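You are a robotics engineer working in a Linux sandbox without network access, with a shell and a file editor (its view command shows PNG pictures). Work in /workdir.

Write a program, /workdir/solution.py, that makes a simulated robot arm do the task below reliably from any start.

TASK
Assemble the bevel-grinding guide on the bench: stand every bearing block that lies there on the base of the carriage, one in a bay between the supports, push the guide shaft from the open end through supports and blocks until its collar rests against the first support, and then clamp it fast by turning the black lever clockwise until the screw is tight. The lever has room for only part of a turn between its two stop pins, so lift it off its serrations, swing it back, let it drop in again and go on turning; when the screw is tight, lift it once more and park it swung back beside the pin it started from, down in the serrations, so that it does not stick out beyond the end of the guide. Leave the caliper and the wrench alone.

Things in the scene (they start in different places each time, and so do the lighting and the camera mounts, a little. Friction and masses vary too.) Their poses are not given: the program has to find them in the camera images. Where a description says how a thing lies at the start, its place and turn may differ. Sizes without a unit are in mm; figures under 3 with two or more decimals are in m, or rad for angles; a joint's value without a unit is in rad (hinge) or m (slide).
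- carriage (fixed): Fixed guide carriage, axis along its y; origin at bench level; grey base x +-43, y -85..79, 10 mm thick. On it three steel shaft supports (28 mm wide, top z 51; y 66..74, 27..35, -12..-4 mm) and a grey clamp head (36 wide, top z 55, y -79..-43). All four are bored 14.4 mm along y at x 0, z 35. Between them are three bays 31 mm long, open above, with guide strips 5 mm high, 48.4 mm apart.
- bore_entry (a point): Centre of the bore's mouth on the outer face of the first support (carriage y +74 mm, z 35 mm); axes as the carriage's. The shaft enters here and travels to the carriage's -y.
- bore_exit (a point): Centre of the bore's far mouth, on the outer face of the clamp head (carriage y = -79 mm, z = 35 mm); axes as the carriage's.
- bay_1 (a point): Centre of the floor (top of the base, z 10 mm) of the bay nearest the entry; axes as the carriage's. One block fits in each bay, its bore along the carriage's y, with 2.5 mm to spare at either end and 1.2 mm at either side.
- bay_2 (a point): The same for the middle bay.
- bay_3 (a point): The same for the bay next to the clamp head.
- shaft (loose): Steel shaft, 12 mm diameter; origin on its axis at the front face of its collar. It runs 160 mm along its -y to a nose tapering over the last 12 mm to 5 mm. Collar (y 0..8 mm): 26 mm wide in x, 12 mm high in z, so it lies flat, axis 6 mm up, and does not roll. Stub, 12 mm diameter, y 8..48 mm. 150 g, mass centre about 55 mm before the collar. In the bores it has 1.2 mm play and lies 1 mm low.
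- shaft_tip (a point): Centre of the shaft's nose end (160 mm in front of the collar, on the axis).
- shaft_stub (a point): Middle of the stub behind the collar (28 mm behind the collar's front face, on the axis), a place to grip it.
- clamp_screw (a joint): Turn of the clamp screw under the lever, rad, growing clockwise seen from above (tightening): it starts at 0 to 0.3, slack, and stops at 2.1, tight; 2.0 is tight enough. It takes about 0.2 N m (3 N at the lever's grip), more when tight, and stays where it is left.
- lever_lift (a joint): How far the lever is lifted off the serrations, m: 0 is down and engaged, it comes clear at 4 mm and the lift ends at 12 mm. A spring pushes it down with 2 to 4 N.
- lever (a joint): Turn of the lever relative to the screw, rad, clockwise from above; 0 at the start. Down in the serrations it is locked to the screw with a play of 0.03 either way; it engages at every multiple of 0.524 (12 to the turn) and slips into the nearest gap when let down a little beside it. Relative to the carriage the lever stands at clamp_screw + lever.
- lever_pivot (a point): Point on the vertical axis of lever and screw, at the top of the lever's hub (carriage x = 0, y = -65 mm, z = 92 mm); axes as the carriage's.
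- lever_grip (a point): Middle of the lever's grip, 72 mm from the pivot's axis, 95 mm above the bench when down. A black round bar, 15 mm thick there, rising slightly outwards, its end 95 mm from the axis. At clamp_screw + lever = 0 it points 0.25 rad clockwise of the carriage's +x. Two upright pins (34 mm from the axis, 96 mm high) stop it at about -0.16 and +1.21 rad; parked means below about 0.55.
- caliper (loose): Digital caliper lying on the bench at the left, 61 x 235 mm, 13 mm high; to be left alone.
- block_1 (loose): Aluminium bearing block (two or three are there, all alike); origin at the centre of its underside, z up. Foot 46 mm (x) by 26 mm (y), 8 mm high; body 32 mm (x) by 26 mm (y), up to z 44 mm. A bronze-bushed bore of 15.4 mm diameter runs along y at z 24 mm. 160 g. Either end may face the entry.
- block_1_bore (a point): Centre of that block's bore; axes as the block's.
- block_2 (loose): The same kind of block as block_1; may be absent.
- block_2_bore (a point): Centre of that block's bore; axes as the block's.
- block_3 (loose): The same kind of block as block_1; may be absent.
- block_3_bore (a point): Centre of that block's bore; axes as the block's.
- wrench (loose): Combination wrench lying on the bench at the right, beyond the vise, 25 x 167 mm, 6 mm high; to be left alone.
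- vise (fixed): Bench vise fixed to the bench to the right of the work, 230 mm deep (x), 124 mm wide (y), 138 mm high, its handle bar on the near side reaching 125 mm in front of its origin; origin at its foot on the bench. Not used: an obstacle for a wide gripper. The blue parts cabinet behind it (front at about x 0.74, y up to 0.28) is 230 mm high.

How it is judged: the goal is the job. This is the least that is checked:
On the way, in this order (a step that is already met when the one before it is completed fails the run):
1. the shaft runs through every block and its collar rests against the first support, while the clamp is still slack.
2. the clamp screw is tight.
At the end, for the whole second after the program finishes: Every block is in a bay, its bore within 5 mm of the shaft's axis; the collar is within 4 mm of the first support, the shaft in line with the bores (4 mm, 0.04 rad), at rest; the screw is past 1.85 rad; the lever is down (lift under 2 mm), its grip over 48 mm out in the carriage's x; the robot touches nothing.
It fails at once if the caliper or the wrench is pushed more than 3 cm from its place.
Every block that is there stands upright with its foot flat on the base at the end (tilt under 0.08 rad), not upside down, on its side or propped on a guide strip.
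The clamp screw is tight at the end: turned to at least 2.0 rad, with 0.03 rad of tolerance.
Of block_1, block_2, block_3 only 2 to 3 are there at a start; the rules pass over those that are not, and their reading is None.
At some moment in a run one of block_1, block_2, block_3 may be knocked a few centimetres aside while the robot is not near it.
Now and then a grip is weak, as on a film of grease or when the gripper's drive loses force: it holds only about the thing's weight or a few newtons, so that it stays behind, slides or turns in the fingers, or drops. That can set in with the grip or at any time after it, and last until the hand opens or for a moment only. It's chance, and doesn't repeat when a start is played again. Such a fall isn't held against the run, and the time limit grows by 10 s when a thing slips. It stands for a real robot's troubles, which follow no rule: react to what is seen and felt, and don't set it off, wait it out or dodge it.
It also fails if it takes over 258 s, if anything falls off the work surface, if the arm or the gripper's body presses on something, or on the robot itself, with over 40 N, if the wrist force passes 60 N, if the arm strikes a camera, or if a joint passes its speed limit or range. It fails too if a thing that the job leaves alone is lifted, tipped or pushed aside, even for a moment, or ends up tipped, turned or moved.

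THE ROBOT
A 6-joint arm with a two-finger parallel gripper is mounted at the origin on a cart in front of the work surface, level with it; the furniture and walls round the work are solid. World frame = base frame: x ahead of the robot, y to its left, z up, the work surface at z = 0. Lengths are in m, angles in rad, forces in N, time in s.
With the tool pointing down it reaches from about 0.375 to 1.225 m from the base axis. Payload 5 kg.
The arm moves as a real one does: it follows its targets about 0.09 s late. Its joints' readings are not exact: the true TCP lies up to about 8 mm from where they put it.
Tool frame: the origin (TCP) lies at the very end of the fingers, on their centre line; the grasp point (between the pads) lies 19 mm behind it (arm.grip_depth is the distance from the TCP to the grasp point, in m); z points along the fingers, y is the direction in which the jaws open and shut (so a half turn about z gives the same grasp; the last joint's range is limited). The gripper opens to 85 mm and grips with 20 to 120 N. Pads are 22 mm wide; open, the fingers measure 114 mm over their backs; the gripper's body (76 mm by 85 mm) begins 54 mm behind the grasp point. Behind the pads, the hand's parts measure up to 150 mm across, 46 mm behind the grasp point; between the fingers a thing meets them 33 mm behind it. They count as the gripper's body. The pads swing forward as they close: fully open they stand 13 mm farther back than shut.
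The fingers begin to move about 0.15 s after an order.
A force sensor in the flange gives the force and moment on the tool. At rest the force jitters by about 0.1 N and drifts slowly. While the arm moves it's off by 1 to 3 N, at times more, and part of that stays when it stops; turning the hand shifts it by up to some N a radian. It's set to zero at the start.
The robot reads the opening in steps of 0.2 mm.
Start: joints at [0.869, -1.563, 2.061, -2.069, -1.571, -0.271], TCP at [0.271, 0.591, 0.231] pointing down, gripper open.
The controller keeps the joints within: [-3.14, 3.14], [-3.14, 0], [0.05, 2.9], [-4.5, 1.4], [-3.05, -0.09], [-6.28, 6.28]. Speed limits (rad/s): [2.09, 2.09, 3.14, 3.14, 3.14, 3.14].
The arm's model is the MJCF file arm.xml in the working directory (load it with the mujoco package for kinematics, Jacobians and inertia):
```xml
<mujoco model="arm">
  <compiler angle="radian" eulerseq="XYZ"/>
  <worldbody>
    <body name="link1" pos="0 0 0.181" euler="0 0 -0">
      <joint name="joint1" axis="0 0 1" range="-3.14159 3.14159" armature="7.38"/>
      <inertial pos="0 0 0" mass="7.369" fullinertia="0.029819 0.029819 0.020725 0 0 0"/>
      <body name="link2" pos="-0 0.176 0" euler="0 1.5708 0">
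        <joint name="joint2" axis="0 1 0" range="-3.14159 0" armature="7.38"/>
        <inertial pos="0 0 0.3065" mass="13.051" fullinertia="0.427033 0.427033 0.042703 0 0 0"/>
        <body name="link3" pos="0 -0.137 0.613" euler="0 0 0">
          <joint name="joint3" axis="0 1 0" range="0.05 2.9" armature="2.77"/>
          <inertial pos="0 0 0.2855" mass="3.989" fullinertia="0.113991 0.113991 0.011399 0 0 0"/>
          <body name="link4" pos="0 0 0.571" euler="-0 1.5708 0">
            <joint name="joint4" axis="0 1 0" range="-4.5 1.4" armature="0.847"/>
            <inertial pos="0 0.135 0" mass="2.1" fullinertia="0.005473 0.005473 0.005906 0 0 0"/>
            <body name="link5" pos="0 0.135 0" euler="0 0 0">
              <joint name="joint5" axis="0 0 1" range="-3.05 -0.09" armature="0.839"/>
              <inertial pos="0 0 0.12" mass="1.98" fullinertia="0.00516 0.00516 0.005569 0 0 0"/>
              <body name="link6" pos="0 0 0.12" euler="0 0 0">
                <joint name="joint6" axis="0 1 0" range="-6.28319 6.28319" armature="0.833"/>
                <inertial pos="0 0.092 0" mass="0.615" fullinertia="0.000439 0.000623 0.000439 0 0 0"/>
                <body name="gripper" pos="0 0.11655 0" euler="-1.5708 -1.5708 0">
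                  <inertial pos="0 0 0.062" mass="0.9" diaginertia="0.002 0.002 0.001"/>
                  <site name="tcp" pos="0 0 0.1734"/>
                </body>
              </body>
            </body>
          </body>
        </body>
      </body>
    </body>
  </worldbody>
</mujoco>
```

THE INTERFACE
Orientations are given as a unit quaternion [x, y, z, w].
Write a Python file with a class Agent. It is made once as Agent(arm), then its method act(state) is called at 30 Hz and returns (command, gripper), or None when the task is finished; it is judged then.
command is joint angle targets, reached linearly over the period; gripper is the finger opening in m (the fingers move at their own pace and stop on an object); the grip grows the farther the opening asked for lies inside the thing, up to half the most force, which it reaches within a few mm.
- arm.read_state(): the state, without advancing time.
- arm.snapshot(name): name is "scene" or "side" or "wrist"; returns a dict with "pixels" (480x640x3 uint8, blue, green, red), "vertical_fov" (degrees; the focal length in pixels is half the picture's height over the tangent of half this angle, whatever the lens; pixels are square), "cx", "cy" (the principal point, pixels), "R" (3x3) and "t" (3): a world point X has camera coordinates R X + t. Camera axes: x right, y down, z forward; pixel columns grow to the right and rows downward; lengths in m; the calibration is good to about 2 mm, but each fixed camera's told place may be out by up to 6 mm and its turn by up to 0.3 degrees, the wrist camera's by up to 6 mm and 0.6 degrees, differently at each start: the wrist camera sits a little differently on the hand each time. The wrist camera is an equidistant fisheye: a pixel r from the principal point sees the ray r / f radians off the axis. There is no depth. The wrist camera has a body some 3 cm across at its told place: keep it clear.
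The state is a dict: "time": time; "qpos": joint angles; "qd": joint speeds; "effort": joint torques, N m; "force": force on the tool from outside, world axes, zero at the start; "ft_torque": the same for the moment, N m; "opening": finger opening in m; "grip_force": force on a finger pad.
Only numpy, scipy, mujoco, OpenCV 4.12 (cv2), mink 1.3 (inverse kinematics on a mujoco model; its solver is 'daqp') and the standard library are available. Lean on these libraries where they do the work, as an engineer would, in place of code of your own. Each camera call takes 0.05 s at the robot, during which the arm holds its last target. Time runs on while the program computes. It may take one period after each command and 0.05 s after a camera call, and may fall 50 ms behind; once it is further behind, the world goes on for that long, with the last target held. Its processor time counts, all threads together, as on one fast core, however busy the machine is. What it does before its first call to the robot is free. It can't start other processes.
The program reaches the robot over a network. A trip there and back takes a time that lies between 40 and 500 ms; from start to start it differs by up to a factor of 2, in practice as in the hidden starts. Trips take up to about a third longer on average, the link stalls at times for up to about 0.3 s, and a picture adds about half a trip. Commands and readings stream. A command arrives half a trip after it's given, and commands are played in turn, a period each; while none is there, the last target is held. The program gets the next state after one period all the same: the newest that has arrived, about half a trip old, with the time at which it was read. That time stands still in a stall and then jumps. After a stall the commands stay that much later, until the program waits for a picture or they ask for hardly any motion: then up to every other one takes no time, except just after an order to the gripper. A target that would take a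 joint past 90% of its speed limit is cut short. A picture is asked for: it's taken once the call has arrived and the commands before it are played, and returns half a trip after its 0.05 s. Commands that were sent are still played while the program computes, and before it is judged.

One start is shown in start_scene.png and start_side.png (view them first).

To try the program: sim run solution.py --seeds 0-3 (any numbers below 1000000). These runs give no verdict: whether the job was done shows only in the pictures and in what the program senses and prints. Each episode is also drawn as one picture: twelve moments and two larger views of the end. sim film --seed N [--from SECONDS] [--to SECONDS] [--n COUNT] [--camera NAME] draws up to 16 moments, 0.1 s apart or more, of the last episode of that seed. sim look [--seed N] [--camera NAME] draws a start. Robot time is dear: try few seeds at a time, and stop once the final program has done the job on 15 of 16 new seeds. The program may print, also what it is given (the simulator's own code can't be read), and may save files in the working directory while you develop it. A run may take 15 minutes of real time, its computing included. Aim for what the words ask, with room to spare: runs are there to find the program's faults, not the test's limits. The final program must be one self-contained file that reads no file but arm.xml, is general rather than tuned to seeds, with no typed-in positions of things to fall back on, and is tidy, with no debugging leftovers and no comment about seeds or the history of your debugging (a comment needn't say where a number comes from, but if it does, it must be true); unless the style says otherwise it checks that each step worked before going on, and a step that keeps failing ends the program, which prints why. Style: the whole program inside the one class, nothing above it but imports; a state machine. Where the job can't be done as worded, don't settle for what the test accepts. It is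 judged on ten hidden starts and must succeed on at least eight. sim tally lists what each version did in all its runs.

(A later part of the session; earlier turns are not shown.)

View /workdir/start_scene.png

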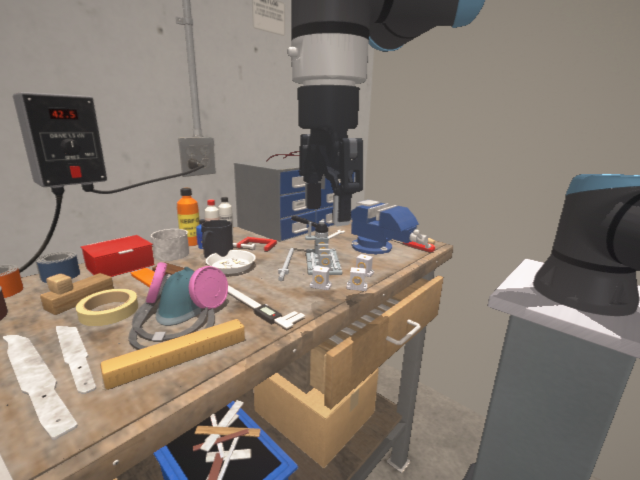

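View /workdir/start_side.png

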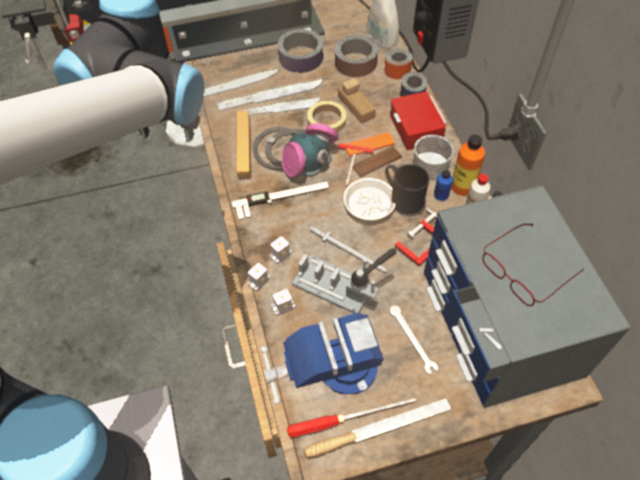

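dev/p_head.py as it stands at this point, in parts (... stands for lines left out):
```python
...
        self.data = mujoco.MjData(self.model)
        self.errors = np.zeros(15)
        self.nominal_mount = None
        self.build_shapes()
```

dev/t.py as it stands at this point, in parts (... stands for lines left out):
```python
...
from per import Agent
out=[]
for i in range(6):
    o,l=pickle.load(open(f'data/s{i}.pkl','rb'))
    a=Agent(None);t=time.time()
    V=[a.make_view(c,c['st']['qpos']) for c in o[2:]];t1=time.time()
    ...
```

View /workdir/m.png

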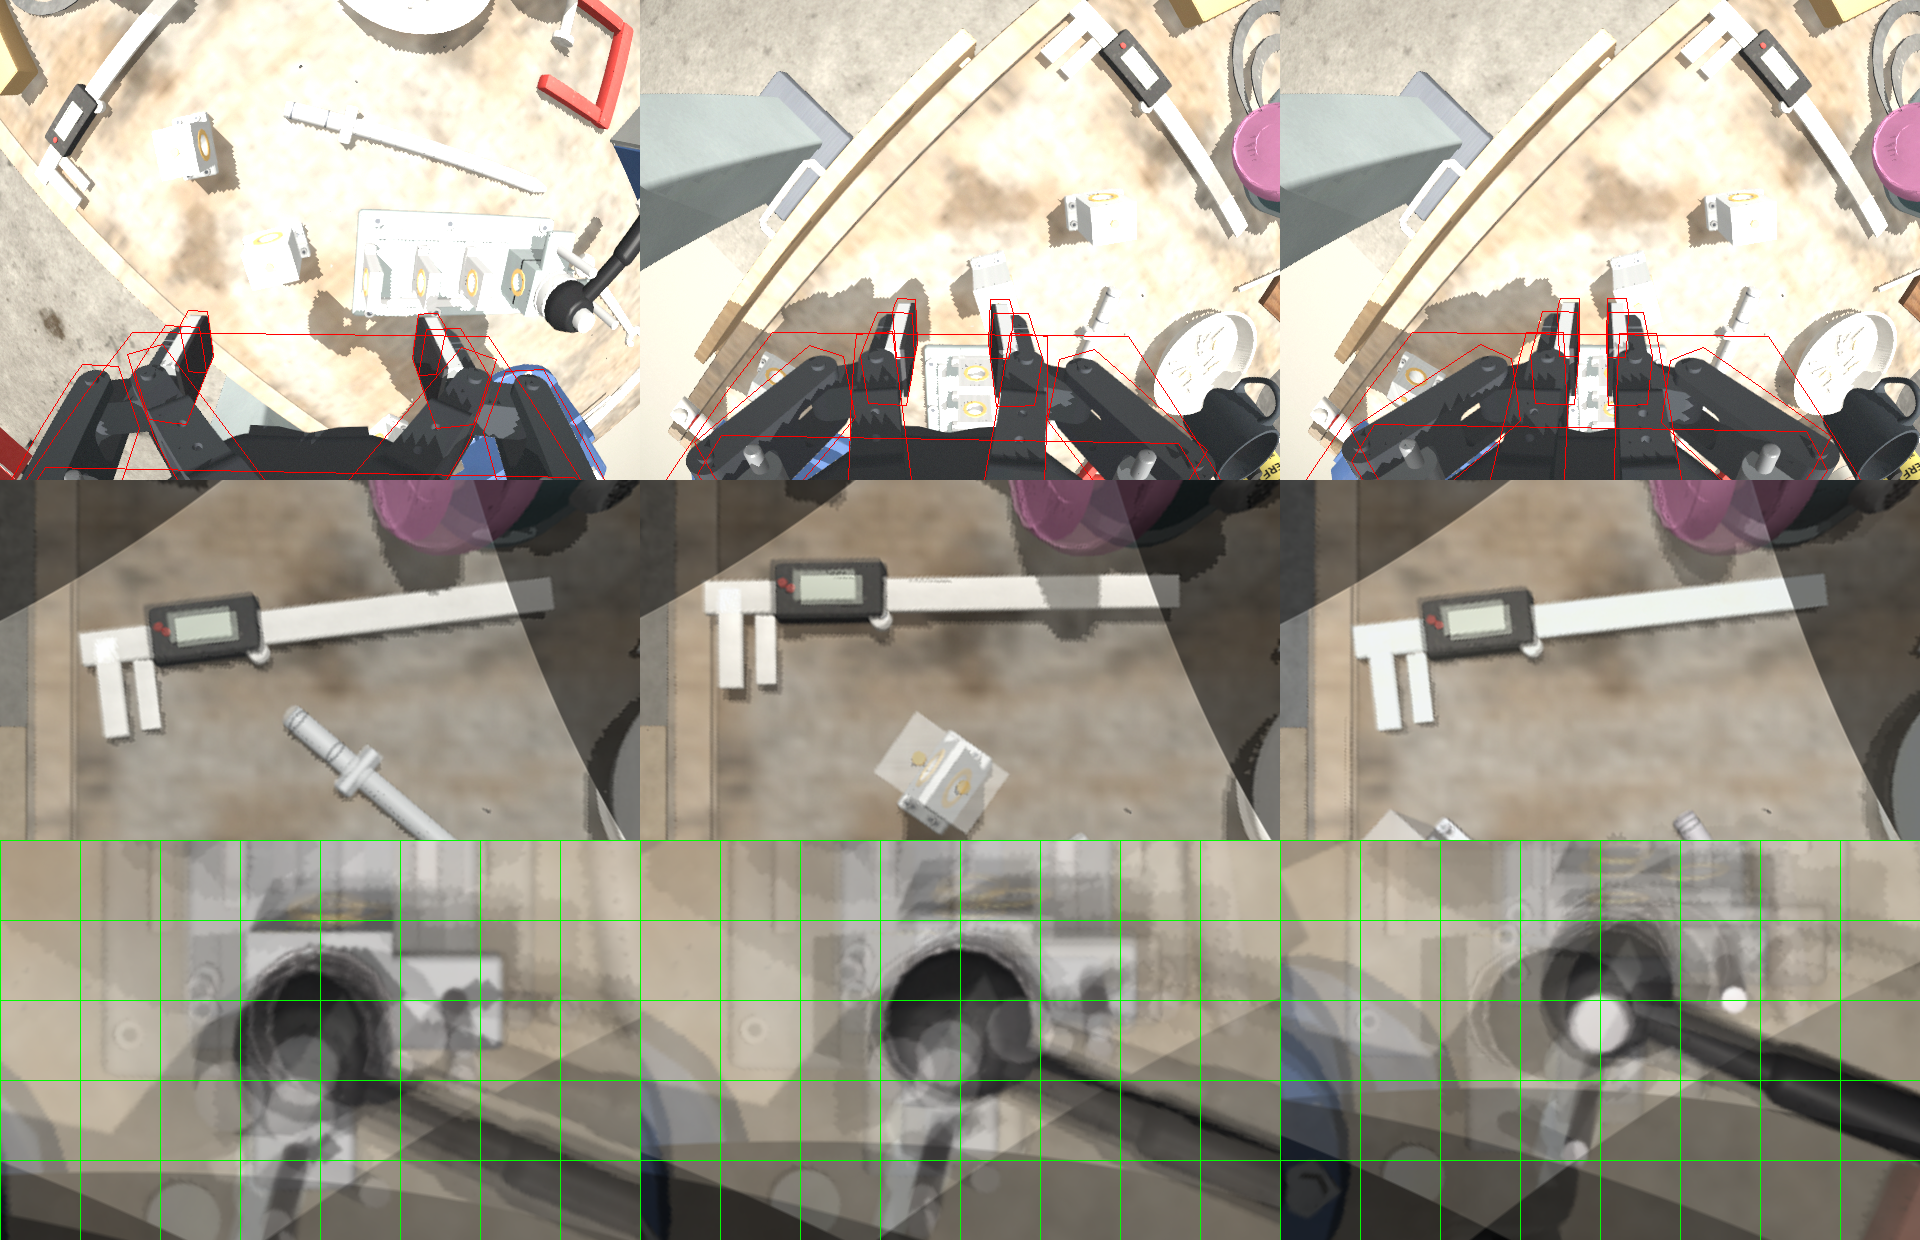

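```bash
cd /workdir; cat > dev/p_head.py <<'E'
import itertools
from types import SimpleNamespace

import cv2
import mink
import mujoco
import numpy as np
from numpy.lib.stride_tricks import sliding_window_view
from scipy.optimize import least_squares
from scipy.spatial.transform import Rotation


class Agent:
    """Assembles the bevel-grinding guide.

    A state machine: each state is a generator that yields once per control period and
    returns the name of the next state. Poses are 4x4 transforms in the bench's frame.
    """

    PERIOD = 1 / 30
    WORK_AREA = np.array([[0.33, 0.13], [0.72, 0.60]])  # the part of the bench that is searched
    OPEN_AREA = np.array([[0.38, 0.19], [0.60, 0.50]])  # its middle, for detours and regrasps
    SURVEY_POSES = (  # TCP x, y, z, yaw, pitch, roll
        (0.46, 0.42, 0.18, 2.1, 0.0, 0.0), (0.48, 0.31, 0.18, 1.3, -0.3, 0.0),
        (0.47, 0.40, 0.17, 0.5, 0.0, 0.3), (0.44, 0.29, 0.18, -0.2, 0.0, -0.3),
        (0.42, 0.25, 0.18, -1.0, 0.1, 0.0), (0.47, 0.38, 0.16, -1.0, -0.3, 0.0))
    TRAVEL_HEIGHT = 0.15  # of the TCP, above the vise and the lever
    MAX_TILT = 0.9  # of the hand
    SEEN = 0.45  # least score of a believable fit
    PLANAR, SPATIAL = (0, 1, 5), range(6)  # motions allowed in a fit

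    BAYS = (0.0505, 0.0115, -0.0275)  # carriage y
    BASE_TOP, ENTRY_Y, BORE_Z, PIVOT_Y = 0.010, 0.074, 0.035, -0.065
    SHAFT_LENGTH, STUB_END, PAD_HALF_WIDTH = 0.160, 0.048, 0.011
    NOTCH, PLAY, TIGHT = np.pi / 6, 0.03, 2.1
    LEVER_RANGE = (-0.09, 1.15)  # a little inside the stop pins

    def __init__(self, arm):
        cv2.setNumThreads(1)
        self.arm = arm
        self.model = mujoco.MjModel.from_xml_path("arm.xml")
        self.data = mujoco.MjData(self.model)
        self.configuration = mink.Configuration(self.model)
        self.tcp_task = mink.FrameTask("tcp", "site", position_cost=1.0, orientation_cost=1.0)
        self.build_shapes()
        self.errors = np.zeros(15)
        self.nominal_mount = self.focal = self.centre = None
        self.state = self.joints = self.target = None
        self.stale_periods = 0
        self.jaw = 0.085
        self.carriage = self.shaft = self.lever_angle = None
        self.blocks, self.bystanders = [], []
        self.current = None  # index of the block being worked on
        self.plan = None
        self.notches = 0  # how far the lever has been swung back, at most
        self.machine = self.run_machine()

    def act(self, state):
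        if self.state is None:
            self.joints = np.array(state["qpos"])
            self.target = self.forward(self.joints, self.errors)
        else:
            self.stale_periods = self.stale_periods + 1 if state["time"] == self.state["time"] else 0
        self.state = state
        try:
            next(self.machine)
        except StopIteration:
            return None
        return self.joints, self.jaw

    def run_machine(self):
        states = {  # name: (state, how often it may be entered)
            "survey": (self.survey, 3),
            "choose block": (self.choose_block, 30),
            "pick block": (self.pick_block, 14),
            "place block": (self.place_block, 12),
            "check block": (self.check_block, 16),
            "find block": (self.find_block, 8),
            "check bays": (self.check_bays, 6),
            "pick shaft": (self.pick_shaft, 6),
            "thread shaft": (self.thread_shaft, 5),
            "find shaft": (self.find_shaft, 10),
            "push shaft": (self.push_shaft, 4),
            "grip lever": (self.grip_lever, 5),
            "tighten": (self.tighten, 10),
            "swing back": (self.swing_back, 8),
            "final check": (self.final_check, 3)}
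        visits = dict.fromkeys(states, 0)
        name = "survey"
        while name != "done":
            step, limit = states[name]
            visits[name] += 1
            if visits[name] > limit:
                self.report(f"giving up: '{name}' was tried {limit} times and the job does not get on")
                return
            name = yield from step()

    def report(self, text):
        print(f"{self.state['time']:6.1f} s  {text}")

    def setback(self, reason, next_state):
        self.report(reason)
        return next_state

    # -------------------------------------------------------------------- states

    def survey(self):
        """Look at the bench from all round, calibrate, and find everything on it."""
        views = yield from self.look_over_bench()
        calibrated = self.calibrate(views)
        self.target = self.forward(self.joints, self.errors)
        if not calibrated:
            return self.setback("the pictures of the bench do not agree", "survey")

        def find(shape, yaws, keep, height=0.0, area=self.WORK_AREA):
            guesses = self.search(shape, views, area, [self.pose(z=height)], yaws, keep)
            fits = sorted((self.fit(shape, guess, views, self.PLANAR) for guess in guesses),
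                          key=lambda item: -item[1])
            return [frame for frame, score in fits if score > 0.85 * self.SEEN]

        all_round, roughly_square = np.arange(0, 2 * np.pi, 0.04), np.arange(-0.6, 0.6, 0.025)
        carriages = find(self.carriage_shape, all_round, 3)
        shafts = find(self.shaft_shape, all_round, 3, height=0.006)
        vises = find(self.vise_shape, roughly_square, 2, area=self.WORK_AREA - [[0, 0.15], [0, 0.4]])
        calipers = find(self.caliper_shape, roughly_square, 2, area=self.WORK_AREA + [[0, 0.3], [0, 0.05]])
        self.blocks = find(self.block_shape, np.arange(0, np.pi, 0.1), 6)[:3]
        if not (carriages and shafts and vises and len(self.blocks) >= 2):
            return self.setback("carriage, shaft, vise or blocks not found", "survey")
        self.shaft = shafts[0]
        self.bystanders = [(self.vise_shape, vises[0])] + [(self.caliper_shape, c) for c in calipers[:1]]
        for self.carriage in carriages:
            if self.locate_lever(views):
                self.report(f"found the carriage, the shaft and {len(self.blocks)} blocks")
                return "choose block"
        return self.setback("no lever found on the carriage", "survey")

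    def choose_block(self):
        """Take the loose block nearest the bays, preferring one that needs no regrasp."""
        yield
        loose = [i for i, block in enumerate(self.blocks) if self.bay_of(block) is None]
        if not loose:
            return "check bays"
        loose.sort(key=lambda i: np.linalg.norm(self.to_local(self.carriage, self.blocks[i][:3, 3])
                                                + [0.04, 0, 0]))
        for planner, self.current in itertools.product((self.plan_seating, self.plan_regrasp), loose):
            self.plan = planner()
            if self.plan:
                return "pick block"
        return self.setback("no room to grasp any of the loose blocks", "find block")

    def pick_block(self):
        plan, expected = self.plan, self.blocks[self.current]
        grasp = expected @ plan.hold
        self.jaw = plan.opening
        yield from self.travel(self.downward(*expected[:2, 3], self.TRAVEL_HEIGHT, self.yaw_of(grasp)))
        view = yield from self.look()
        found, score = self.fit(self.block_shape, expected, [view], self.PLANAR, self.solids(expected))
        if score < 0.85 * self.SEEN or np.linalg.norm(found[:3, 3] - expected[:3, 3]) > 0.0015:
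            return self.setback("the block is not where it was", "find block")
        if not (yield from self.reach(grasp)):
            yield from self.withdraw()
            return self.setback("the hand met something on its way to the block", "find block")
        if not (yield from self.grip(plan.width, 0.003)):
            yield from self.let_go(plan.opening)
            return self.setback("the fingers did not close on the block", "find block")
        return "place block"

    def place_block(self):
        """Carry the block along its route, see how it sits in the hand, and set it down."""
        plan = self.plan
        trouble = self.either(self.grip_lost(), self.force_over(25))
        hold, outcome = plan.hold, None
        for index, waypoint in enumerate(plan.route[:-1]):
            if not (yield from self.move(waypoint @ hold, 0.11, trouble)):
                outcome = "the block slipped or met something on its way"
                break
            if index == plan.checkpoint:
                hold = yield from self.block_in_hand(hold)
                if hold is None:
                    outcome = "the block has shifted in the fingers"
                    break
        if outcome:
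            self.report(outcome)
            hold = plan.hold
            yield from self.put_down(self.block_shape, hold, plan.width)
        else:
            yield from self.feel(plan.route[-1] @ hold, 0.014, 6)
        self.blocks[self.current] = self.target @ np.linalg.inv(hold)
        yield from self.let_go(plan.opening)
        return "find block" if outcome else "check block"

    def check_block(self):
        """See that the block stands where it was meant to."""
        goal, view = self.plan.route[-1], (yield from self.look())
        found, score = self.fit(self.block_shape, goal, [view], self.PLANAR,
                                self.solids(self.blocks[self.current]))
        if score < self.SEEN or np.linalg.norm(found[:3, 3] - goal[:3, 3]) > 0.002:
            return self.setback("the block is not seen where it was set down", "find block")
        self.blocks[self.current] = found
        bay = self.bay_of(found)
        self.report("a block is set aside for a new grasp" if bay is None else f"a block stands in bay {bay + 1}")
        return "choose block"

    def find_block(self):
        """Find the current block again, however it lies: first nearby, then anywhere."""
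        last = self.blocks[self.current]
        views = yield from self.look_around(last[:3, 3])
        found = self.locate_block(views, last[:2, 3] + [[-0.07], [0.07]])
        if found is None:
            views = yield from self.look_over_bench()
            found = self.locate_block(views, self.WORK_AREA)
        if found is None:
            return self.setback("the block is nowhere to be seen", "find block")
        self.blocks[self.current] = found
        self.report(f"found the block again, tilted {np.arccos(np.clip(found[2, 2], -1, 1)):.2f} rad")
        return "choose block"

    def check_bays(self):
        """Before the shaft goes in, see from two sides that every block stands flat in a bay."""
        views = yield from self.look_around(self.to_world(self.carriage, np.array([0, self.BAYS[1], 0])), 2)
        for self.current, block in enumerate(self.blocks):
            found, score = self.fit(self.block_shape, block, views, self.SPATIAL, self.solids(block))
            if score < self.SEEN or self.bay_of(found) is None:
                return self.setback("a block does not stand flat in its bay", "find block")
        return "pick shaft"

    def pick_shaft(self):
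        """Grasp the shaft as near its mass centre as there is room, the camera over its nose."""
        opening, solids = 0.024, self.solids(self.shaft)
        holds = (self.downward(0, y, -0.004, -np.pi / 2) for y in (-0.055, -0.045, -0.065, -0.03, -0.018, 0.028))
        hold = next((hold for hold in holds if self.can_reach(self.unrolled(self.shaft) @ hold, opening, solids)), None)
        if hold is None:
            return self.setback("no room to grasp the shaft", "find shaft")
        grasp = self.unrolled(self.shaft) @ hold
        self.jaw = opening
        yield from self.travel(self.downward(*grasp[:2, 3], self.TRAVEL_HEIGHT, self.yaw_of(grasp)))
        view = yield from self.look()
        found, score = self.fit(self.shaft_shape, self.shaft, [view], self.PLANAR, solids)
        if score < 0.7 * self.SEEN or np.linalg.norm(found[:3, 3] - self.shaft[:3, 3]) > 0.003:
            return self.setback("the shaft is not where it was", "find shaft")
        yield from self.reach(grasp)
        if not (yield from self.grip(0.012, 0.005)):
            yield from self.let_go(opening)
            return self.setback("the fingers did not close on the shaft", "find shaft")
        self.plan = SimpleNamespace(hold=np.linalg.inv(self.unrolled(self.shaft)) @ self.target, opening=opening)
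        return "thread shaft"

    def thread_shaft(self):
        """Bring the nose before the entry and feed the shaft in until the bores carry it."""
        hold, outcome = self.plan.hold, None
        trouble = self.either(self.grip_lost(), self.force_over(15))
        for index, waypoint in enumerate(self.shaft_route()):
            if not (yield from self.move(waypoint @ hold, 0.11, trouble)):
                outcome = "the shaft slipped or met something on its way"
                break
            if index == 0:
                hold = yield from self.shaft_in_hand(hold)
                if hold is None:
                    outcome = "the shaft has shifted in the fingers"
                    break
        if not outcome:
            deepest = self.ENTRY_Y + self.PAD_HALF_WIDTH + 0.003 + max(-hold[1, 3], 0.03)
            if not (yield from self.feel(self.in_line(deepest) @ hold, 0.022, 10, self.grip_lost())):
                outcome = "the shaft slipped or stuck on its way into the bores"
        if outcome:
            self.report(outcome)
            hold = self.plan.hold
            if self.depth_of(self.target @ np.linalg.inv(hold)) is None:
                yield from self.put_down(self.shaft_shape, hold, 0.012)
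        self.shaft = self.target @ np.linalg.inv(hold)
        yield from self.let_go(self.plan.opening)
        return "find shaft"

    def find_shaft(self):
        """See where the shaft lies, and go on from there."""
        views = yield from self.look_around(self.to_world(self.shaft, np.array([0, -0.01, 0])), 2)
        found = self.locate_shaft(views)
        if found is None:
            found = self.locate_shaft((yield from self.look_over_bench()))
        if found is None:
            return self.setback("the shaft is nowhere to be seen", "find shaft")
        self.shaft, depth = found, self.depth_of(found)
        if depth is None or depth < 0.06:
            return "pick shaft"
        if depth < self.SHAFT_LENGTH - 0.001:
            return "push shaft"
        self.report("the shaft is home")
        return "grip lever"

    def push_shaft(self):
        """Push on the stub's end with shut fingers until the collar is felt to arrive."""
        def behind(collar_y, height):
            y = collar_y + self.STUB_END + self.PAD_HALF_WIDTH
            return self.carriage @ self.downward(0, y, height, -np.pi / 2)

        start = self.to_local(self.carriage, self.shaft[:3, 3])[1] + 0.005
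        height = self.BORE_Z - 0.014
        self.jaw = 0.0
        yield from self.travel(behind(start, self.TRAVEL_HEIGHT))
        if not ((yield from self.reach(behind(start, height)))
                and (yield from self.feel(behind(self.ENTRY_Y + 0.002, height), 0.02, 12))):
            self.report("the shaft sticks before its collar is home")
        elif (yield from self.feel(behind(self.ENTRY_Y - 0.003, height), 0.002, 6)):
            self.report("the collar was not felt to arrive")
        self.shaft = self.in_line(self.to_local(self.carriage, self.target[:3, 3])[1]
                                  - self.STUB_END - self.PAD_HALF_WIDTH)
        yield from self.move(self.target @ self.pose(x=-0.006), 0.03)
        yield from self.withdraw()
        return "find shaft"

    def grip_lever(self):
        self.jaw = 0.032
        yield from self.travel(self.lever_hand(self.lever_angle, lift=0.07))
        if not self.locate_lever([(yield from self.look())]):
            return self.setback("the lever is not seen", "grip lever")
        if not ((yield from self.reach(self.lever_hand(self.lever_angle))) and (yield from self.grip(0.015, 0.002))):
            yield from self.let_go(0.032)
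            return self.setback("the fingers did not close on the lever", "grip lever")
        return "tighten"

    def tighten(self):
        """Turn clockwise up to the far pin, slowly where the screw can come to its stop."""
        end = self.LEVER_RANGE[1]
        stops = [self.TIGHT + self.PLAY - count * self.NOTCH for count in range(self.notches, -1, -1)]
        legs = [leg for stop in stops for leg in ((stop - 0.05, 0.4), (stop + 0.06, 0.04))]
        for angle, speed in legs:
            angle = min(angle, end)
            if angle > self.lever_angle and not (yield from self.swing(angle, 0.0, speed, 14)):
                break
        else:
            self.report("the lever is at the far pin")
            return "swing back"
        stop = min(stops, key=lambda candidate: abs(candidate - self.lever_angle))
        if abs(stop - self.lever_angle) > 0.07:
            yield from self.let_go(0.032)
            return self.setback("the lever jammed where the screw cannot be tight", "grip lever")
        self.report(f"the screw is tight with the lever at {self.lever_angle:.2f} rad")
        yield from self.swing(stop, 0.0, 0.2, np.inf)
        return "swing back" if stop > self.NOTCH / 2 else "final check"

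    def swing_back(self):
        """Lift the lever, swing it back by whole notches, and let it drop in.

        The next turn shows whether that worked: a screw that is tight does not give.
        """
        lift, start = 0.008, self.lever_angle - self.PLAY
        count = int((start - self.LEVER_RANGE[0]) / self.NOTCH)
        self.notches += count
        yield from self.swing(start, 0.0, 0.2, np.inf)
        swung = ((yield from self.feel(self.lever_hand(start, lift), 0.012, 25))
                 and (yield from self.swing(start - count * self.NOTCH, lift, 0.5, 25)))
        if swung:
            yield from self.feel(self.lever_hand(self.lever_angle, 0.001), 0.012, 10)
            yield from self.set_jaw(0.022)
            yield from self.move(self.lever_hand(self.lever_angle), 0.03)
        if not (swung and (yield from self.grip(0.015, 0.002))):
            yield from self.let_go(0.032)
            return self.setback("the lever jammed or slipped while it was swung back", "grip lever")
        return "tighten"

    def final_check(self):
        """Let go, and see that the lever is parked and down."""
        yield from self.swing(self.lever_angle - self.PLAY, 0.0, 0.2, np.inf)
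        yield from self.let_go(0.032)
        views = yield from self.look_around(self.lever_hand(self.lever_angle)[:3, 3], 2)
        if not self.locate_lever(views) or self.lever_angle > self.NOTCH / 2:
            return self.setback("the lever is not parked", "grip lever")
        lever, _ = self.fit(self.lever_shape, self.lever_pose(self.lever_angle), views, (2, 5))
        if lever[2, 3] > 0.002:
            return self.setback("the lever is not down in the serrations", "grip lever")
        self.report(f"done: the lever is parked at {self.lever_angle:.2f} rad, lift {1e3 * lever[2, 3]:.1f} mm")
        return "done"

    # ------------------------------------------------------------ where things are

    def solids(self, without=None):
        """All known things as (shape, pose), except the one with the given pose."""
        things = [(self.carriage_shape, self.carriage), (self.lever_shape, self.lever_pose(self.lever_angle)),
                  (self.shaft_shape, self.shaft), *self.bystanders,
                  *((self.block_shape, block) for block in self.blocks)]
        return [thing for thing in things if thing[1] is not without]

    def bay_of(self, block):
        """Index of the bay in which the block stands flat, or None."""
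        local = np.linalg.inv(self.carriage) @ block
        if local[2, 2] > np.cos(0.05) and abs(local[0, 0]) > np.cos(0.12):
            for index, y in enumerate(self.BAYS):
                if (np.abs(local[:3, 3] - [0, y, self.BASE_TOP]) < [0.002, 0.004, 0.0018]).all():
                    return index
        return None

    def in_line(self, collar_y, aside=0.0):
        """Pose of the shaft along the bores, between the heights of the supports' and the blocks'."""
        return self.carriage @ self.pose(aside, collar_y, self.BORE_Z - 0.0003)

    def depth_of(self, shaft):
        """How far the shaft's nose has gone in at the entry, or None if it is not in."""
        entry = self.to_local(shaft, self.in_line(self.ENTRY_Y)[:3, 3])
        depth = self.SHAFT_LENGTH + entry[1]
        return depth if depth > 0 and np.hypot(entry[0], entry[2]) < 0.006 else None

    def unrolled(self, shaft):
        x, y, z = shaft[:3, 1]
        return self.pose(*shaft[:3, 3], yaw=np.arctan2(-x, y), roll=np.arcsin(z))

    def lever_pose(self, angle):
        return self.carriage @ self.pose(y=self.PIVOT_Y, yaw=-0.25 - angle)

    def lever_hand(self, angle, lift=0.0):
        """TCP pose on the lever's grip, the camera over the hub."""
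        return self.lever_pose(angle) @ self.downward(0.072, 0, 0.081 + lift, np.pi)

    def locate_lever(self, views):
        """Read the lever's angle from the views; tell whether the black bar was seen."""
        def brightness(angle):
            spots = self.to_world(self.lever_pose(angle), self.lever_shape.edges[:, :3]
                                  + self.lever_shape.edges[:, 6:] * [0, 0.7, 0])
            return sum(cv2.remap(view.pixels, np.float32(self.project(view.camera, spots[None])), None,
                                 cv2.INTER_LINEAR, borderValue=(128,) * 3).mean() for view in views)

        darkest = sorted(np.arange(-0.2, 1.25, 0.02), key=brightness)[:3]
        lever, score = self.best_fit(self.lever_shape, map(self.lever_pose, darkest), views, (5,))
        if score > self.SEEN:
            self.lever_angle = -self.yaw_of(np.linalg.inv(self.lever_pose(0)) @ lever)
        return score > self.SEEN

    def locate_block(self, views, area):
        """Pose of the current block within the area, or None; likelier stances are tried first."""
        last = self.blocks[self.current]
        solids, middle = self.solids(last), np.array([0, 0, 0.022])
        upright = [self.stance(0, 0, floor) for floor in (0, self.BASE_TOP)]
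        toppled = [self.stance(pitch, roll, 0) for pitch, roll in ((0, np.pi / 2), (1.76, 0), (np.pi, 0))]
        leaning = [self.stance(pitch, roll, floor) for floor in (0, 0.006, 0.012)
                   for roll in (-1.3, -0.9, -0.6, -0.3, 0, 0.3, 0.6, 0.9, 1.3, np.pi / 2)
                   for pitch in np.linspace(0, np.pi, 1 + round(11 * np.cos(roll)))]
        best, best_score = None, self.SEEN
        for stances, keep in ((upright, 6), (toppled, 6), (leaning, 1)):
            if stances is leaning and area is self.WORK_AREA:
                break
            guesses = (guess for guess in self.search(self.block_shape, views, area, stances,
                                                      np.arange(0, 2 * np.pi, 0.16), keep)
                       if self.clearance(self.to_world(guess, middle[None]), solids) > 0.009)
            found, score = self.best_fit(self.block_shape, itertools.islice(guesses, 30), views, self.SPATIAL, solids)
            if score > best_score:
                best, best_score = found, score
            if best_score > 1.25 * self.SEEN:
                break
        return best

    def stance(self, pitch, roll, floor):
        """Pose of a block turned so, its middle over the origin, its lowest corner on the floor."""
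        frame = self.pose(pitch=pitch, roll=roll) @ self.pose(z=-0.022)
        frame[2, 3] += floor - self.lowest(self.block_shape, frame)
        return frame

    def locate_shaft(self, views):
        """Pose of the shaft, or None: where it was left, hanging from the entry, or fallen."""
        solids = self.solids(self.shaft)
        found, score = self.fit(self.shaft_shape, self.shaft, views, self.SPATIAL, solids)
        if score > 1.25 * self.SEEN and self.fit(self.collar_shape, found, views, (), solids, (2,))[1] > self.SEEN:
            return found
        guesses = [self.in_line(self.ENTRY_Y - 0.001) @ self.pose(roll=-droop) @ self.pose(y=out)
                   for out in np.arange(0, self.SHAFT_LENGTH, 0.006)
                   for droop in ((0.02, 0.028 / (out + self.STUB_END)) if out > 0.09 else (0.02,))]
        stances = [self.pose(z=height, roll=roll) for height, roll in
                   ((0.006, 0), (0.009, -0.06), (0.012, 0.04), (0.018, 0))]
        guesses += self.search(self.shaft_shape, views, self.shaft[:2, 3] + [[-0.12], [0.12]], stances,
                               self.yaw_of(self.shaft) + np.arange(-0.9, 0.9, 0.03), 2)
        fits = [self.fit(self.shaft_shape, guess, views, self.SPATIAL, solids) for guess in guesses]
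        found, score = max([(found, score), *fits], key=lambda item: item[1] + self.fit(
            self.collar_shape, item[0], views, (), solids, (2,))[1])
        return found if score > self.SEEN else None

    def block_in_hand(self, hold):
        """The TCP's pose in the carried block's frame as it is seen, or None if it is far off."""
        view = yield from self.look()
        expected = self.target @ np.linalg.inv(hold)
        free = (1, 2, 3) if abs(hold[0, 1]) > 0.5 else (0, 2, 4)
        guesses = [self.pose(z=-slide) @ expected for slide in (0, 0.004, 0.008, 0.012)]
        found, score = self.best_fit(self.block_shape, guesses, [view], free)
        shift, turn = self.separation(expected, found)
        if score < self.SEEN or shift > 0.012 or turn > 0.15:
            return None
        return hold if shift < 0.0015 and turn < 0.03 else np.linalg.inv(found) @ self.target

    def shaft_in_hand(self, hold):
        """The same for the shaft."""
        view = yield from self.look()
        expected = self.target @ np.linalg.inv(hold)
        found, score = self.fit(self.shaft_shape, expected, [view], self.PLANAR)
        shift, turn = self.separation(expected, found)
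        if score < self.SEEN or shift > 0.003 or turn > 0.03:
            return None
        return np.linalg.inv(found) @ self.target

    # ------------------------------------------------------------------ planning

    def clearance(self, points, solids):
        """Least distance, up to 2 cm, from the points to the solids' boxes; negative inside."""
        least = 0.02
        for shape, frame in solids:
            local = self.to_local(frame, points)
            near = local[((local > shape.low.min(0) - least) & (local < shape.high.max(0) + least)).all(1)]
            if len(near):
                beyond = np.maximum(shape.low - near[:, None], near[:, None] - shape.high).T
                distance = np.sqrt((np.maximum(beyond, 0) ** 2).sum(0)) + np.minimum(beyond.max(0), 0)
                least = max(min(least, distance.min()), 0.0)
        return least

    def sweep_is_clear(self, points, start, end, solids, margin):
        """Whether points fixed in a frame keep the margin while it moves from start to end."""
        shift, turn = self.separation(start, end)
        shares = np.linspace(1, 0, 2 + int(shift / 0.012 + turn / 0.2))
        return all(self.clearance(np.vstack([self.to_world(self.between(start, end, share), points)
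                                             for share in shares[first::4]]), solids) >= margin
                   for first in range(min(4, len(shares))))

    def can_reach(self, grasp, opening, solids):
        """Whether the arm can bring the open hand down to the pose without touching anything."""
        hand, above = self.hand_points(opening), self.approach(grasp)
        placed = self.to_world(grasp, hand)
        return (self.tilt_of(grasp) < self.MAX_TILT and placed[:, 2].min() > 0.001
                and self.sweep_is_clear(hand, above[-1], grasp, solids, 0.002)
                and self.sweep_is_clear(hand, above[0], above[-1], solids, 0.002)
                and (self.tilt_of(grasp) < 0.25 or (self.arm_allows(grasp) and self.arm_allows(above[0]))))

    def arm_allows(self, frame):
        """Whether the joints stay in range and the camera clear of the arm and the surroundings."""
        joints = self.joints
        for share in np.linspace(0, 1, 7)[1:]:
            joints = self.inverse(self.between(self.target, frame, share), joints)
        low, high = self.model.jnt_range[:5].T
        miss = max(self.separation(self.forward(joints, self.errors), frame))
        elbow, wrist, knuckle = (self.data.body(name).xpos for name in ("link3", "link4", "link5"))
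        links = np.vstack([np.linspace(elbow, wrist, 20), np.linspace(wrist, knuckle, 6)])
        camera = (frame @ self.nominal_mount)[:3, 3]
        return (miss < 0.005 and (joints[:5] > low + 0.1).all() and (joints[:5] < high - 0.15).all()
                and np.linalg.norm(links - camera, axis=1).min() > 0.1
                and min(np.hypot(*wrist[:2]), np.hypot(*knuckle[:2])) > 0.25
                and camera[2] > 0.1 and (camera[:2] < self.WORK_AREA[1] - 0.03).all())

    def block_grasps(self, axes):
        """Feasible grasps of the current block across the given axes, the most upright first."""
        block = self.blocks[self.current]
        options = []
        for axis, flip, pitch, height in itertools.product(axes, (0, np.pi), np.arange(-20, 21) * 0.157, (0.029, 0.036)):
            if axis == 0 and abs(pitch) > 1.6:
                continue  # the foot would be between the fingers
            hold = self.pose(0, 0, height, flip + np.pi / 2 * (1 - axis), pitch, np.pi) @ self.pose(z=0.008)
            grasp = block @ hold
            cost = (self.tilt_of(grasp) + 60 * height - 0.3 * grasp[2, 0]
                    + 0.03 * abs(self.wrap(self.yaw_of(grasp) - self.yaw_of(self.target))))
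            if self.tilt_of(grasp) < self.MAX_TILT:
                options.append((cost, hold, (0.032, 0.026)[axis]))
        for _, hold, width in sorted(options, key=lambda option: option[0]):
            for opening in (width + 0.014, width + 0.007):
                if self.can_reach(block @ hold, opening, self.solids(block)):
                    yield SimpleNamespace(hold=hold, width=width, opening=opening)
                    break

    def plan_seating(self):
        """A grasp and a route that take the current block straight into a free bay, or None."""
        taken = [self.bay_of(block) for block in self.blocks]
        bays = [y for index, y in enumerate(self.BAYS) if index not in taken][:taken.count(None)]
        goals = [self.carriage @ self.pose(0, y, self.BASE_TOP, yaw) for y in bays for yaw in (0, np.pi)]
        return self.plan_transfer(self.block_grasps((0,)), goals, (-0.074, 0.074))

    def plan_regrasp(self):
        """A grasp and a route that stand the current block on open bench, or None.

        A block that lies upside down is first laid on its side.
        """
        block = self.blocks[self.current]
        solids = self.solids(block)
        circle = np.array([[np.cos(turn), np.sin(turn), 0] for turn in np.arange(0, 2 * np.pi, 0.3)])
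        room = np.vstack([circle * radius + [0, 0, z] for radius, z in
                          ((0.012, 0.005), (0.03, 0.005), (0.04, 0.04), (0.07, 0.11))])
        spots = [spot for spot in self.open_spots(0.02) if self.clearance(room + [*spot, 0], solids) > 0.008]
        spots.sort(key=lambda spot: abs(np.linalg.norm(spot - block[:2, 3]) - 0.04))
        stance = self.stance(1.76 if block[2, 2] < -0.6 else 0, 0, 0)
        goals = [self.pose(*spot, yaw=self.yaw_of(self.carriage) + yaw) @ stance
                 for spot in spots[:2] + spots[5::8] for yaw in np.arange(4) * np.pi / 2]
        return self.plan_transfer(self.block_grasps((0, 1)), goals, ())

    def open_spots(self, step):
        return np.array(list(itertools.product(*(np.arange(*span, step) for span in self.OPEN_AREA.T))))

    def plan_transfer(self, grasps, goals, lanes):
        """The first of the grasps with which there is a route to one of the goals, or None."""
        solids = self.solids(self.blocks[self.current])
        tries = 0
        for plan in grasps:
            ends = list(itertools.islice((goal for goal in goals
                                          if self.can_reach(goal @ plan.hold, plan.opening, solids)), 6))
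            if ends and self.plan_route(plan, ends, lanes):
                return plan
            tries += bool(ends)
            if tries == 4:
                break
        return None

    def plan_route(self, plan, goals, lanes):
        """Give the plan the best route of block poses; tell whether there is one.

        Best is low over bare bench and into the bay from the side (a lane), because a block
        that falls from there stays on its foot. Failing that, it goes over the top.
        """
        block = self.blocks[self.current]
        solids, body = self.solids(block), self.block_shape.edges[::2, :3]
        points = np.vstack([body, self.to_world(plan.hold, self.hand_points(plan.width))])

        def raised(frame, height, spot=None):
            shift = (0, 0) if spot is None else spot - frame[:2, 3]
            return self.pose(*shift, height - self.lowest(self.block_shape, frame)) @ frame

        def length(route):
            return sum(np.dot(self.separation(a, b), (1, 0.04)) + 0.04 for a, b in zip(route, route[1:]))

        def clear(start, end, margin, drop):
            key = start.tobytes(), end.tobytes(), drop
            if key not in known:
                below = self.pose(z=-drop)
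                known[key] = ((not drop or self.sweep_is_clear(body, below @ start, below @ end, solids, 0.002))
                              and self.sweep_is_clear(points, start, end, solids, margin))
            return known[key]

        known = {}
        at_rest = self.clearance(self.to_world(block, points), solids)
        for height, drop in ((0.027, 0.025), (0.027, 0), (0.062, 0), (0.115, 0)):
            lifted = raised(block, max(height, self.lowest(self.block_shape, block)))
            if not clear(block, lifted, min(0.0015, at_rest - 0.0005), 0):
                continue
            margin = np.clip(self.clearance(self.to_world(lifted, points), solids) - 0.001, 0.0005, 0.006)
            options = []
            for goal in goals:
                over = raised(goal, height)
                direct = not lanes or height > 0.05 or self.separation(lifted, over)[0] < 0.06
                gates = [over] if direct else []
                gates += [gate for gate in (over @ self.pose(x=lane) for lane in lanes if height < 0.05)
                          if clear(gate, gate, margin, drop) and clear(gate, over, 0.0015, 0)]
                for gate in gates:
                    detours = [[raised(frame, height, spot)] for spot in self.open_spots(0.035)
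                               for frame in (lifted, gate)]
                    options += [([lifted, *detour, gate], [over, goal][gate is over:]) for detour in [[], *detours]]
            for route, ending in sorted(options, key=lambda option: length(option[0]))[:150]:
                if all(clear(a, b, margin, drop) for a, b in zip(route, route[1:])):
                    plan.route, plan.checkpoint = route + ending, len(route) - 1
                    return True
        return False

    def shaft_route(self):
        """Poses of the shaft from where it lies to just before the entry, passing the supports."""
        shaft, waiting = self.unrolled(self.shaft), self.ENTRY_Y + self.SHAFT_LENGTH + 0.005
        depth = self.depth_of(shaft)
        if depth is not None:
            return [self.in_line(self.ENTRY_Y + self.SHAFT_LENGTH - depth)]
        lifted = self.pose(*shaft[:2, 3], self.BORE_Z, self.yaw_of(shaft))
        nose = self.to_local(self.carriage, self.to_world(shaft, np.array([0, -self.SHAFT_LENGTH, 0])))
        beside = [self.in_line(waiting, np.clip(nose[0], -0.03, 0.03))] if nose[1] < self.ENTRY_Y + 0.005 else []
        return [lifted, *beside, self.in_line(waiting)]

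    # -------------------------------------------------------------------- motion

    def inverse(self, frame, joints):
        """Joint targets that put the TCP at the pose, found from nearby ones."""
        self.configuration.update(joints + self.errors[6:12])
        self.tcp_task.set_target(mink.SE3.from_matrix(np.linalg.inv(self.base_pose(self.errors)) @ frame))
        for _ in range(2):
            step = mink.solve_ik(self.configuration, [self.tcp_task], 1.0, "daqp", damping=1e-9)
            self.configuration.integrate_inplace(step, 1.0)
        return self.configuration.q - self.errors[6:12]

    def follow(self, path, duration, alarm=None, ramp=0.5):
        """Run along path(0..1), speeding up and slowing down for the ramp's share of the time.

        Tells whether the end was reached without an alarm. With an alarm set, the arm
        waits while no new readings arrive.
        """
        times = (np.arange(max(2, round(duration / self.PERIOD))) + 0.5)
        times /= len(times)
        speeds = np.sin(np.pi / 2 * np.minimum(np.minimum(times, 1 - times) / ramp, 1)) ** 2
        for share in np.cumsum(speeds) / speeds.sum():
            while alarm and ramp < 0.5 and self.stale_periods > 2:
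                yield
            if alarm and alarm():
                return False
            self.target = path(share)
            self.joints = self.inverse(self.target, self.joints)
            yield
        return True

    def move(self, goal, speed=0.2, alarm=None):
        start = self.target
        shift, turn = self.separation(start, goal)
        lean = np.linalg.norm(start[:3, 2] - goal[:3, 2])
        duration = max(shift / speed, (turn + 2.5 * shift) / 1.25, lean / 0.45 + 2.5 * shift, 2.8 * np.sqrt(shift))
        return (yield from self.follow(lambda share: self.between(start, goal, share), duration, alarm))

    def feel(self, goal, speed, limit, alarm=None):
        """Creep to the goal; if the force changes by more than the limit, stay where it did."""
        yield from self.settle()
        start, alarm = self.target, self.either(self.force_over(limit), alarm)
        duration = self.separation(start, goal)[0] / speed + 0.15
        arrived = yield from self.follow(lambda share: self.between(start, goal, share), duration, alarm,
                                         min(0.15 / duration, 0.4))
        if arrived:
            yield from self.settle(alarm)
        if arrived and not alarm():
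            return True
        yield from self.move(self.forward(self.state["qpos"], self.errors))
        return False

    def swing(self, angle, lift, speed, limit):
        """Turn the held lever to the angle; stop if the force changes by more than the limit."""
        start, alarm = self.lever_angle, self.force_over(limit)
        duration = abs(angle - start) / speed + 0.3
        arrived = yield from self.follow(lambda share: self.lever_hand(start + share * (angle - start), lift),
                                         duration, alarm, min(0.3 / duration, 0.4))
        if arrived:
            yield from self.settle(alarm)
        if arrived and not alarm():
            self.lever_angle = angle
            return True
        x, y, _ = self.to_local(self.lever_pose(0), self.forward(self.state["qpos"], self.errors)[:3, 3])
        self.lever_angle = -np.arctan2(y, x)
        yield from self.move(self.lever_hand(self.lever_angle, lift))
        return False

    def travel(self, goal):
        """Move at travel height, turning the long way round if the last joint needs it."""
        turn = self.wrap(self.yaw_of(goal) - self.yaw_of(self.target))
        if abs(self.joints[5] - turn) > 3.6:
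            halfway = (self.target[:3, 3] + goal[:3, 3]) / 2
            yield from self.move(self.downward(*halfway, self.yaw_of(self.target) + turn / 2 + np.pi))
        yield from self.move(goal)

    def approach(self, grasp):
        """Poses from travel height down to just behind the grasp."""
        behind = grasp @ self.pose(z=-0.04)
        return [self.pose(z=max(0.0, self.TRAVEL_HEIGHT - behind[2, 3])) @ behind, behind]

    def reach(self, grasp):
        """Bring the hand down to the grasp; tell whether it got there without meeting anything."""
        above, behind = self.approach(grasp)
        yield from self.move(above)
        yield from self.move(behind)
        return (yield from self.feel(grasp, 0.04, 8))

    def withdraw(self):
        above, behind = self.approach(self.target)
        if self.tilt_of(self.target) > 0.02:
            yield from self.move(behind, 0.1)
        yield from self.move(above)

    def put_down(self, shape, hold, width):
        """If the fingers still have the thing, lower it until it rests on something."""
        yield from self.settle()
        if self.state["opening"] > width - 0.002:
            height = self.lowest(shape, self.target @ np.linalg.inv(hold))
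            yield from self.feel(self.pose(z=0.001 - height) @ self.target, 0.02, 5)

    def settle(self, alarm=None):
        """Wait until the arm has caught up with its target."""
        for _ in range(30):
            if np.abs(self.state["qpos"] - self.joints).max() < 3e-4 or (alarm and alarm()):
                break
            yield

    def set_jaw(self, opening):
        """Order an opening and wait until the fingers are there or have come to rest."""
        self.jaw, start, readings = opening, self.state["time"], {}
        while abs(self.state["opening"] - opening) > 0.0005 and self.state["time"] < start + 2:
            yield
            readings[self.state["time"]] = self.state["opening"]
            values = list(readings.values())
            if len(values) > 6 and np.ptp(values) > 0.001 and np.ptp(values[-6:]) < 0.0003:
                break

    def grip(self, width, squeeze):
        """Close on a thing of that width; tell whether it is there."""
        yield from self.set_jaw(width - squeeze)
        return -0.7 * squeeze < self.state["opening"] - width < 0.002

    def let_go(self, opening):
        yield from self.set_jaw(max(opening, self.state["opening"] + 0.005))
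        yield from self.withdraw()

    def force_over(self, limit):
        """An alarm for a change of the wrist force from what it is now."""
        before = np.array(self.state["force"])
        return lambda: np.linalg.norm(self.state["force"] - before) > limit

    def grip_lost(self):
        """An alarm for the fingers closing further, or being prised apart."""
        before = self.state["opening"]
        return lambda: abs(self.state["opening"] - before) > 0.0015

    @staticmethod
    def either(first, second):
        return lambda: first() or bool(second and second())

    def look(self):
        yield from self.settle()
        shot = self.arm.snapshot("wrist")
        self.state = self.arm.read_state()
        return self.make_view(shot, self.state["qpos"], self.state["opening"])

    def look_over_bench(self):
        views = []
        self.jaw = 0.085
        for *place, roll in self.SURVEY_POSES:
            yield from self.travel(self.pose(*place, roll + np.pi))
            views.append((yield from self.look()))
        return views

    def look_around(self, point, count=3):
        """Views of the point from different sides, without turning the hand."""
        centre, views = self.downward(*point[:2], self.TRAVEL_HEIGHT, self.yaw_of(self.target)), []
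        for x, y in ((-0.035, 0.045), (-0.065, -0.045), (-0.115, 0.01))[:count]:
            goal = centre @ self.pose(x, y)
            goal[:2, 3] *= max(1.0, 0.39 / np.hypot(*goal[:2, 3]))
            yield from self.move(goal)
            views.append((yield from self.look()))
        return views
E
python3 - <<'E'
g=open('/workdir/dev/p_geom.py').read()
v=open('/workdir/dev/p_vis.py').read()
def rep(s,a,b):
    assert s.count(a)==1,a
    return s.replace(a,b)
g=rep(g,'''    @staticmethod
    def nudge''','''    def downward(self, x, y, z, yaw):
        """Pose of the TCP pointing down, the camera on the side that the yaw gives."""
        return self.pose(x, y, z, yaw, roll=np.pi)

    @staticmethod
    def nudge''')
g=rep(g,'''    @staticmethod
    def to_world''','''    def between(self, start, end, share):
        turn = Rotation.from_matrix(start[:3, :3].T @ end[:3, :3]).as_rotvec()
        return start @ self.nudge(share * np.hstack([self.to_local(start, end[:3, 3]), turn]))

    @staticmethod
    def separation(first, second):
        """Distance and angle between two poses."""
        cosine = (np.vdot(first[:3, :3], second[:3, :3]) - 1) / 2
        return np.linalg.norm(first[:3, 3] - second[:3, 3]), np.arccos(min(max(cosine, -1), 1))

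    @staticmethod
    def to_world''')
g=rep(g,'''    @staticmethod
    def wrap(angle, period=2 * np.pi):
        return (angle + period / 2) % period - period / 2
''','''    @staticmethod
    def tilt_of(hand):
        return np.arccos(np.clip(-hand[2, 2], -1, 1))

    @staticmethod
    def wrap(angle):
        return (angle + np.pi) % (2 * np.pi) - np.pi
''')
g=rep(g,'''    def build_shapes''','''    def lowest(self, shape, frame):
        return np.min(self.to_world(frame, shape.edges[:, :3])[:, 2] - np.abs(shape.edges[:, 6]))

    def build_shapes''')
g=rep(g,'''            [(-43, 43, -85, 79, 0, 9.5), (-18, 18, -79, -43, 10, 55), (-16, 16, -81, -49, 55, 92)]
            + supports + strips)''','''            [(-43, 43, -85, 79, 0, 9.5)] + supports + strips + head + pins)''')
g=rep(g,'''        self.carriage_shape = shape(
''','''        head = [(-18, 18, -79, -43, 10, 55), (-18, 18, -83, -47, 55, 78), (-12, 12, -77, -53, 78, 98)]
        pins = [(18, 45, -72, -49, 47, 55), (28, 39, -65, -55, 55, 96),
                (-19, 9, -110, -79, 47, 55), (-12, -1, -103, -93, 55, 96)]
        self.carriage_shape = shape(
''')
g=rep(g,"+ [rect(*box[:4], 15, 6) for box in strips]","+ [rect(*box[:4], box[5], 6) for box in strips + pins[::2]] + [line((-18, -43, 55), (18, -43, 55))]")
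g=rep(g,'''        self.shaft_shape = shape(''','''        self.collar_shape = shape([rect(-13, 13, 0, 8, 5.5, 2)], [(-13, 13, 0, 8, -6, 5.5)])
        self.shaft_shape = shape(''')
g=rep(g,"rect(-13, 13, 0, 8, 6, 2)],","self.collar_shape.edges],")
g=rep(g,"(-13, 13, 0, 8, -6, 6)])","(-13, 13, 0, 8, -6, 5.5)])")
g=rep(g,'''[(15, 95, -6, 6, 84, 102)])
''','''
                                 [(15, 50, -6, 6, 80, 97), (50, 72, -4, 4, 89, 97), (72, 95, -4, 4, 93, 101)])
        self.vise_shape = shape(
            [rect(-6, 1, -48, 48, 131), rect(24, 31, -48, 48, 131), rect(41, 85, -30, 30, 138)],
            [(-90, 100, -51, 51, 20, 134), (-90, 88, -33, 33, 0, 141), (-22, 102, -64, 64, 0, 30),
             (-128, -90, -62, 62, 60, 116)])
        self.caliper_shape = shape(
            [rect(-28, 118, -8, 8, 4, 6), rect(-83, -28, -14, 16, 12), rect(-111, -99, -45, -8, 4),
             rect(-93, -83, -43, -8, 4)],
            [(-119, 119, -9, 9, 0, 4), (-84, -24, -18, 17, 0, 12), (-112, -82, -46, 0, 0, 4)])
''').replace("7.5, 2)], \n","7.5, 2)],\n")
g=rep(g,"link((gap + 9, tip - 40), (13, -101), 19, 6),","link((gap + 1, tip - 44), (gap + 30, tip - 50), 13, 8),\n                  link((0.75 * gap + 10, tip - 55), (13, -101), 19, 7),")
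g+='''
    def hand_points(self, opening):
        if opening not in self.hand_cache:
            self.hand_cache[opening] = np.vstack(self.hand_parts(opening))
        return self.hand_cache[opening]
'''
v=rep(v,"def make_view(self, shot, joints):","def make_view(self, shot, joints, opening):")
v=rep(v,v[v.index("        dark = cv2.inRange"):v.index("    def match_bench")],'''        free = np.ones(pixels.shape[:2], np.uint8)
        free[415:] = 0  # the gripper's body
        mount = self.nominal_mount @ self.nudge(self.errors[:6])
        for part in self.hand_parts(opening)[:-2]:
            cv2.fillConvexPoly(free, cv2.convexHull(np.int32(self.project(mount, part).round())), 0)
        return SimpleNamespace(pixels=pixels, colours=colours, free=cv2.erode(free, np.ones((7, 7), np.uint8)),
                               joints=np.array(joints), camera=self.camera_pose(joints, self.errors))

''')
v=rep(v,"        self.cal_info=(len(fit.fun)//2,np.median(np.abs(fit.fun))*.2)\n","")
v=rep(v,"        self.merits=sorted([round(f[0],2) for f in found])[::-1]\n","")
h=open('/workdir/dev/p_head.py').read()
h=rep(h,"        self.build_shapes()\n","        self.build_shapes()\n        self.hand_cache = {}\n")
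open('/workdir/solution.py','w').write(h+g+v)
E
cat > dev/off.py <<'E'
import sys; sys.path.insert(0,'.')
from util import *
from solution import Agent
def drive(g):
    try:
        while True: next(g)
    except StopIteration as e: return e.value
def load(i):
    o,l=pickle.load(open(f'data/s{i}.pkl','rb'))
    a=Agent(None);a.state=o[-1]['st'];a.joints=a.state['qpos']
    def lob():
        yield
        return [a.make_view(c,c['st']['qpos'],c['st']['opening']) for c in o[2:]]
    a.look_over_bench=lob
    t=time.time();print(drive(a.survey()),time.time()-t,[ps(b[1]) for b in a.bystanders],a.lever_angle)
    del a.look_over_bench
    return a
def planall(a,verbose=True):
    for k in range(8):
        t=time.time();r=drive(a.choose_block())
        if r!='pick block': return r
        p=a.plan;b=a.blocks[a.current];C=np.linalg.inv(a.carriage)
        if verbose: print('  %.2fs'%(time.time()-t),ps(b),'w',p.width,round(p.opening,3),'tilt %.2f'%a.tilt_of(b@p.hold),(p.hold[:3,3]*1e3).round(),[((C@r)[:3,3]*1e3).round().tolist() for r in p.route])
        a.blocks[a.current]=p.route[-1]
if __name__=='__main__':
    S=[]
    for i in range(6):
        a=load(i);S.append({k:pickle.loads(pickle.dumps(getattr(a,k))) for k in 'state joints target errors nominal_mount carriage shaft lever_angle blocks bystanders'.split()});print(planall(a))
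    pickle.dump(S,open('data/worlds.pkl','wb'))
E
OMP_NUM_THREADS=1 python3 dev/off.py
```

```text
   9.1 s  carriage, shaft, vise or blocks not found
survey 4.403422832489014 [] None
Traceback (most recent call last):
ValueError: not enough values to unpack (expected 2, got 0)

During handling of the above exception, another exception occurred:

Traceback (most recent call last):
  File "/workdir/dev/off.py", line 28, in <module>
    a=load(i);S.append({k:pickle.loads(pickle.dumps(getattr(a,k))) for k in 'state joints target errors nominal_mount carriage shaft lever_angle blocks bystanders'.split()});print(planall(a))
                                                                                                                                                                                    ~~~~~~~^^^
  File "/workdir/dev/off.py", line 20, in planall
    t=time.time();r=drive(a.choose_block())
                    ~~~~~^^^^^^^^^^^^^^^^^^
  File "/workdir/dev/off.py", line 6, in drive
    while True: next(g)
                ~~~~^^^
  File "/workdir/solution.py", line 141, in choose_block
    loose = [i for i, block in enumerate(self.blocks) if self.bay_of(block) is None]
                                                         ~~~~~~~~~~~^^^^^^^
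  File "/workdir/solution.py", line 386, in bay_of
    local = np.linalg.inv(self.carriage) @ block
            ~~~~~~~~~~~~~^^^^^^^^^^^^^^^
numpy.linalg.LinAlgError: 0-dimensional array given. Array must be at least two-dimensional
```

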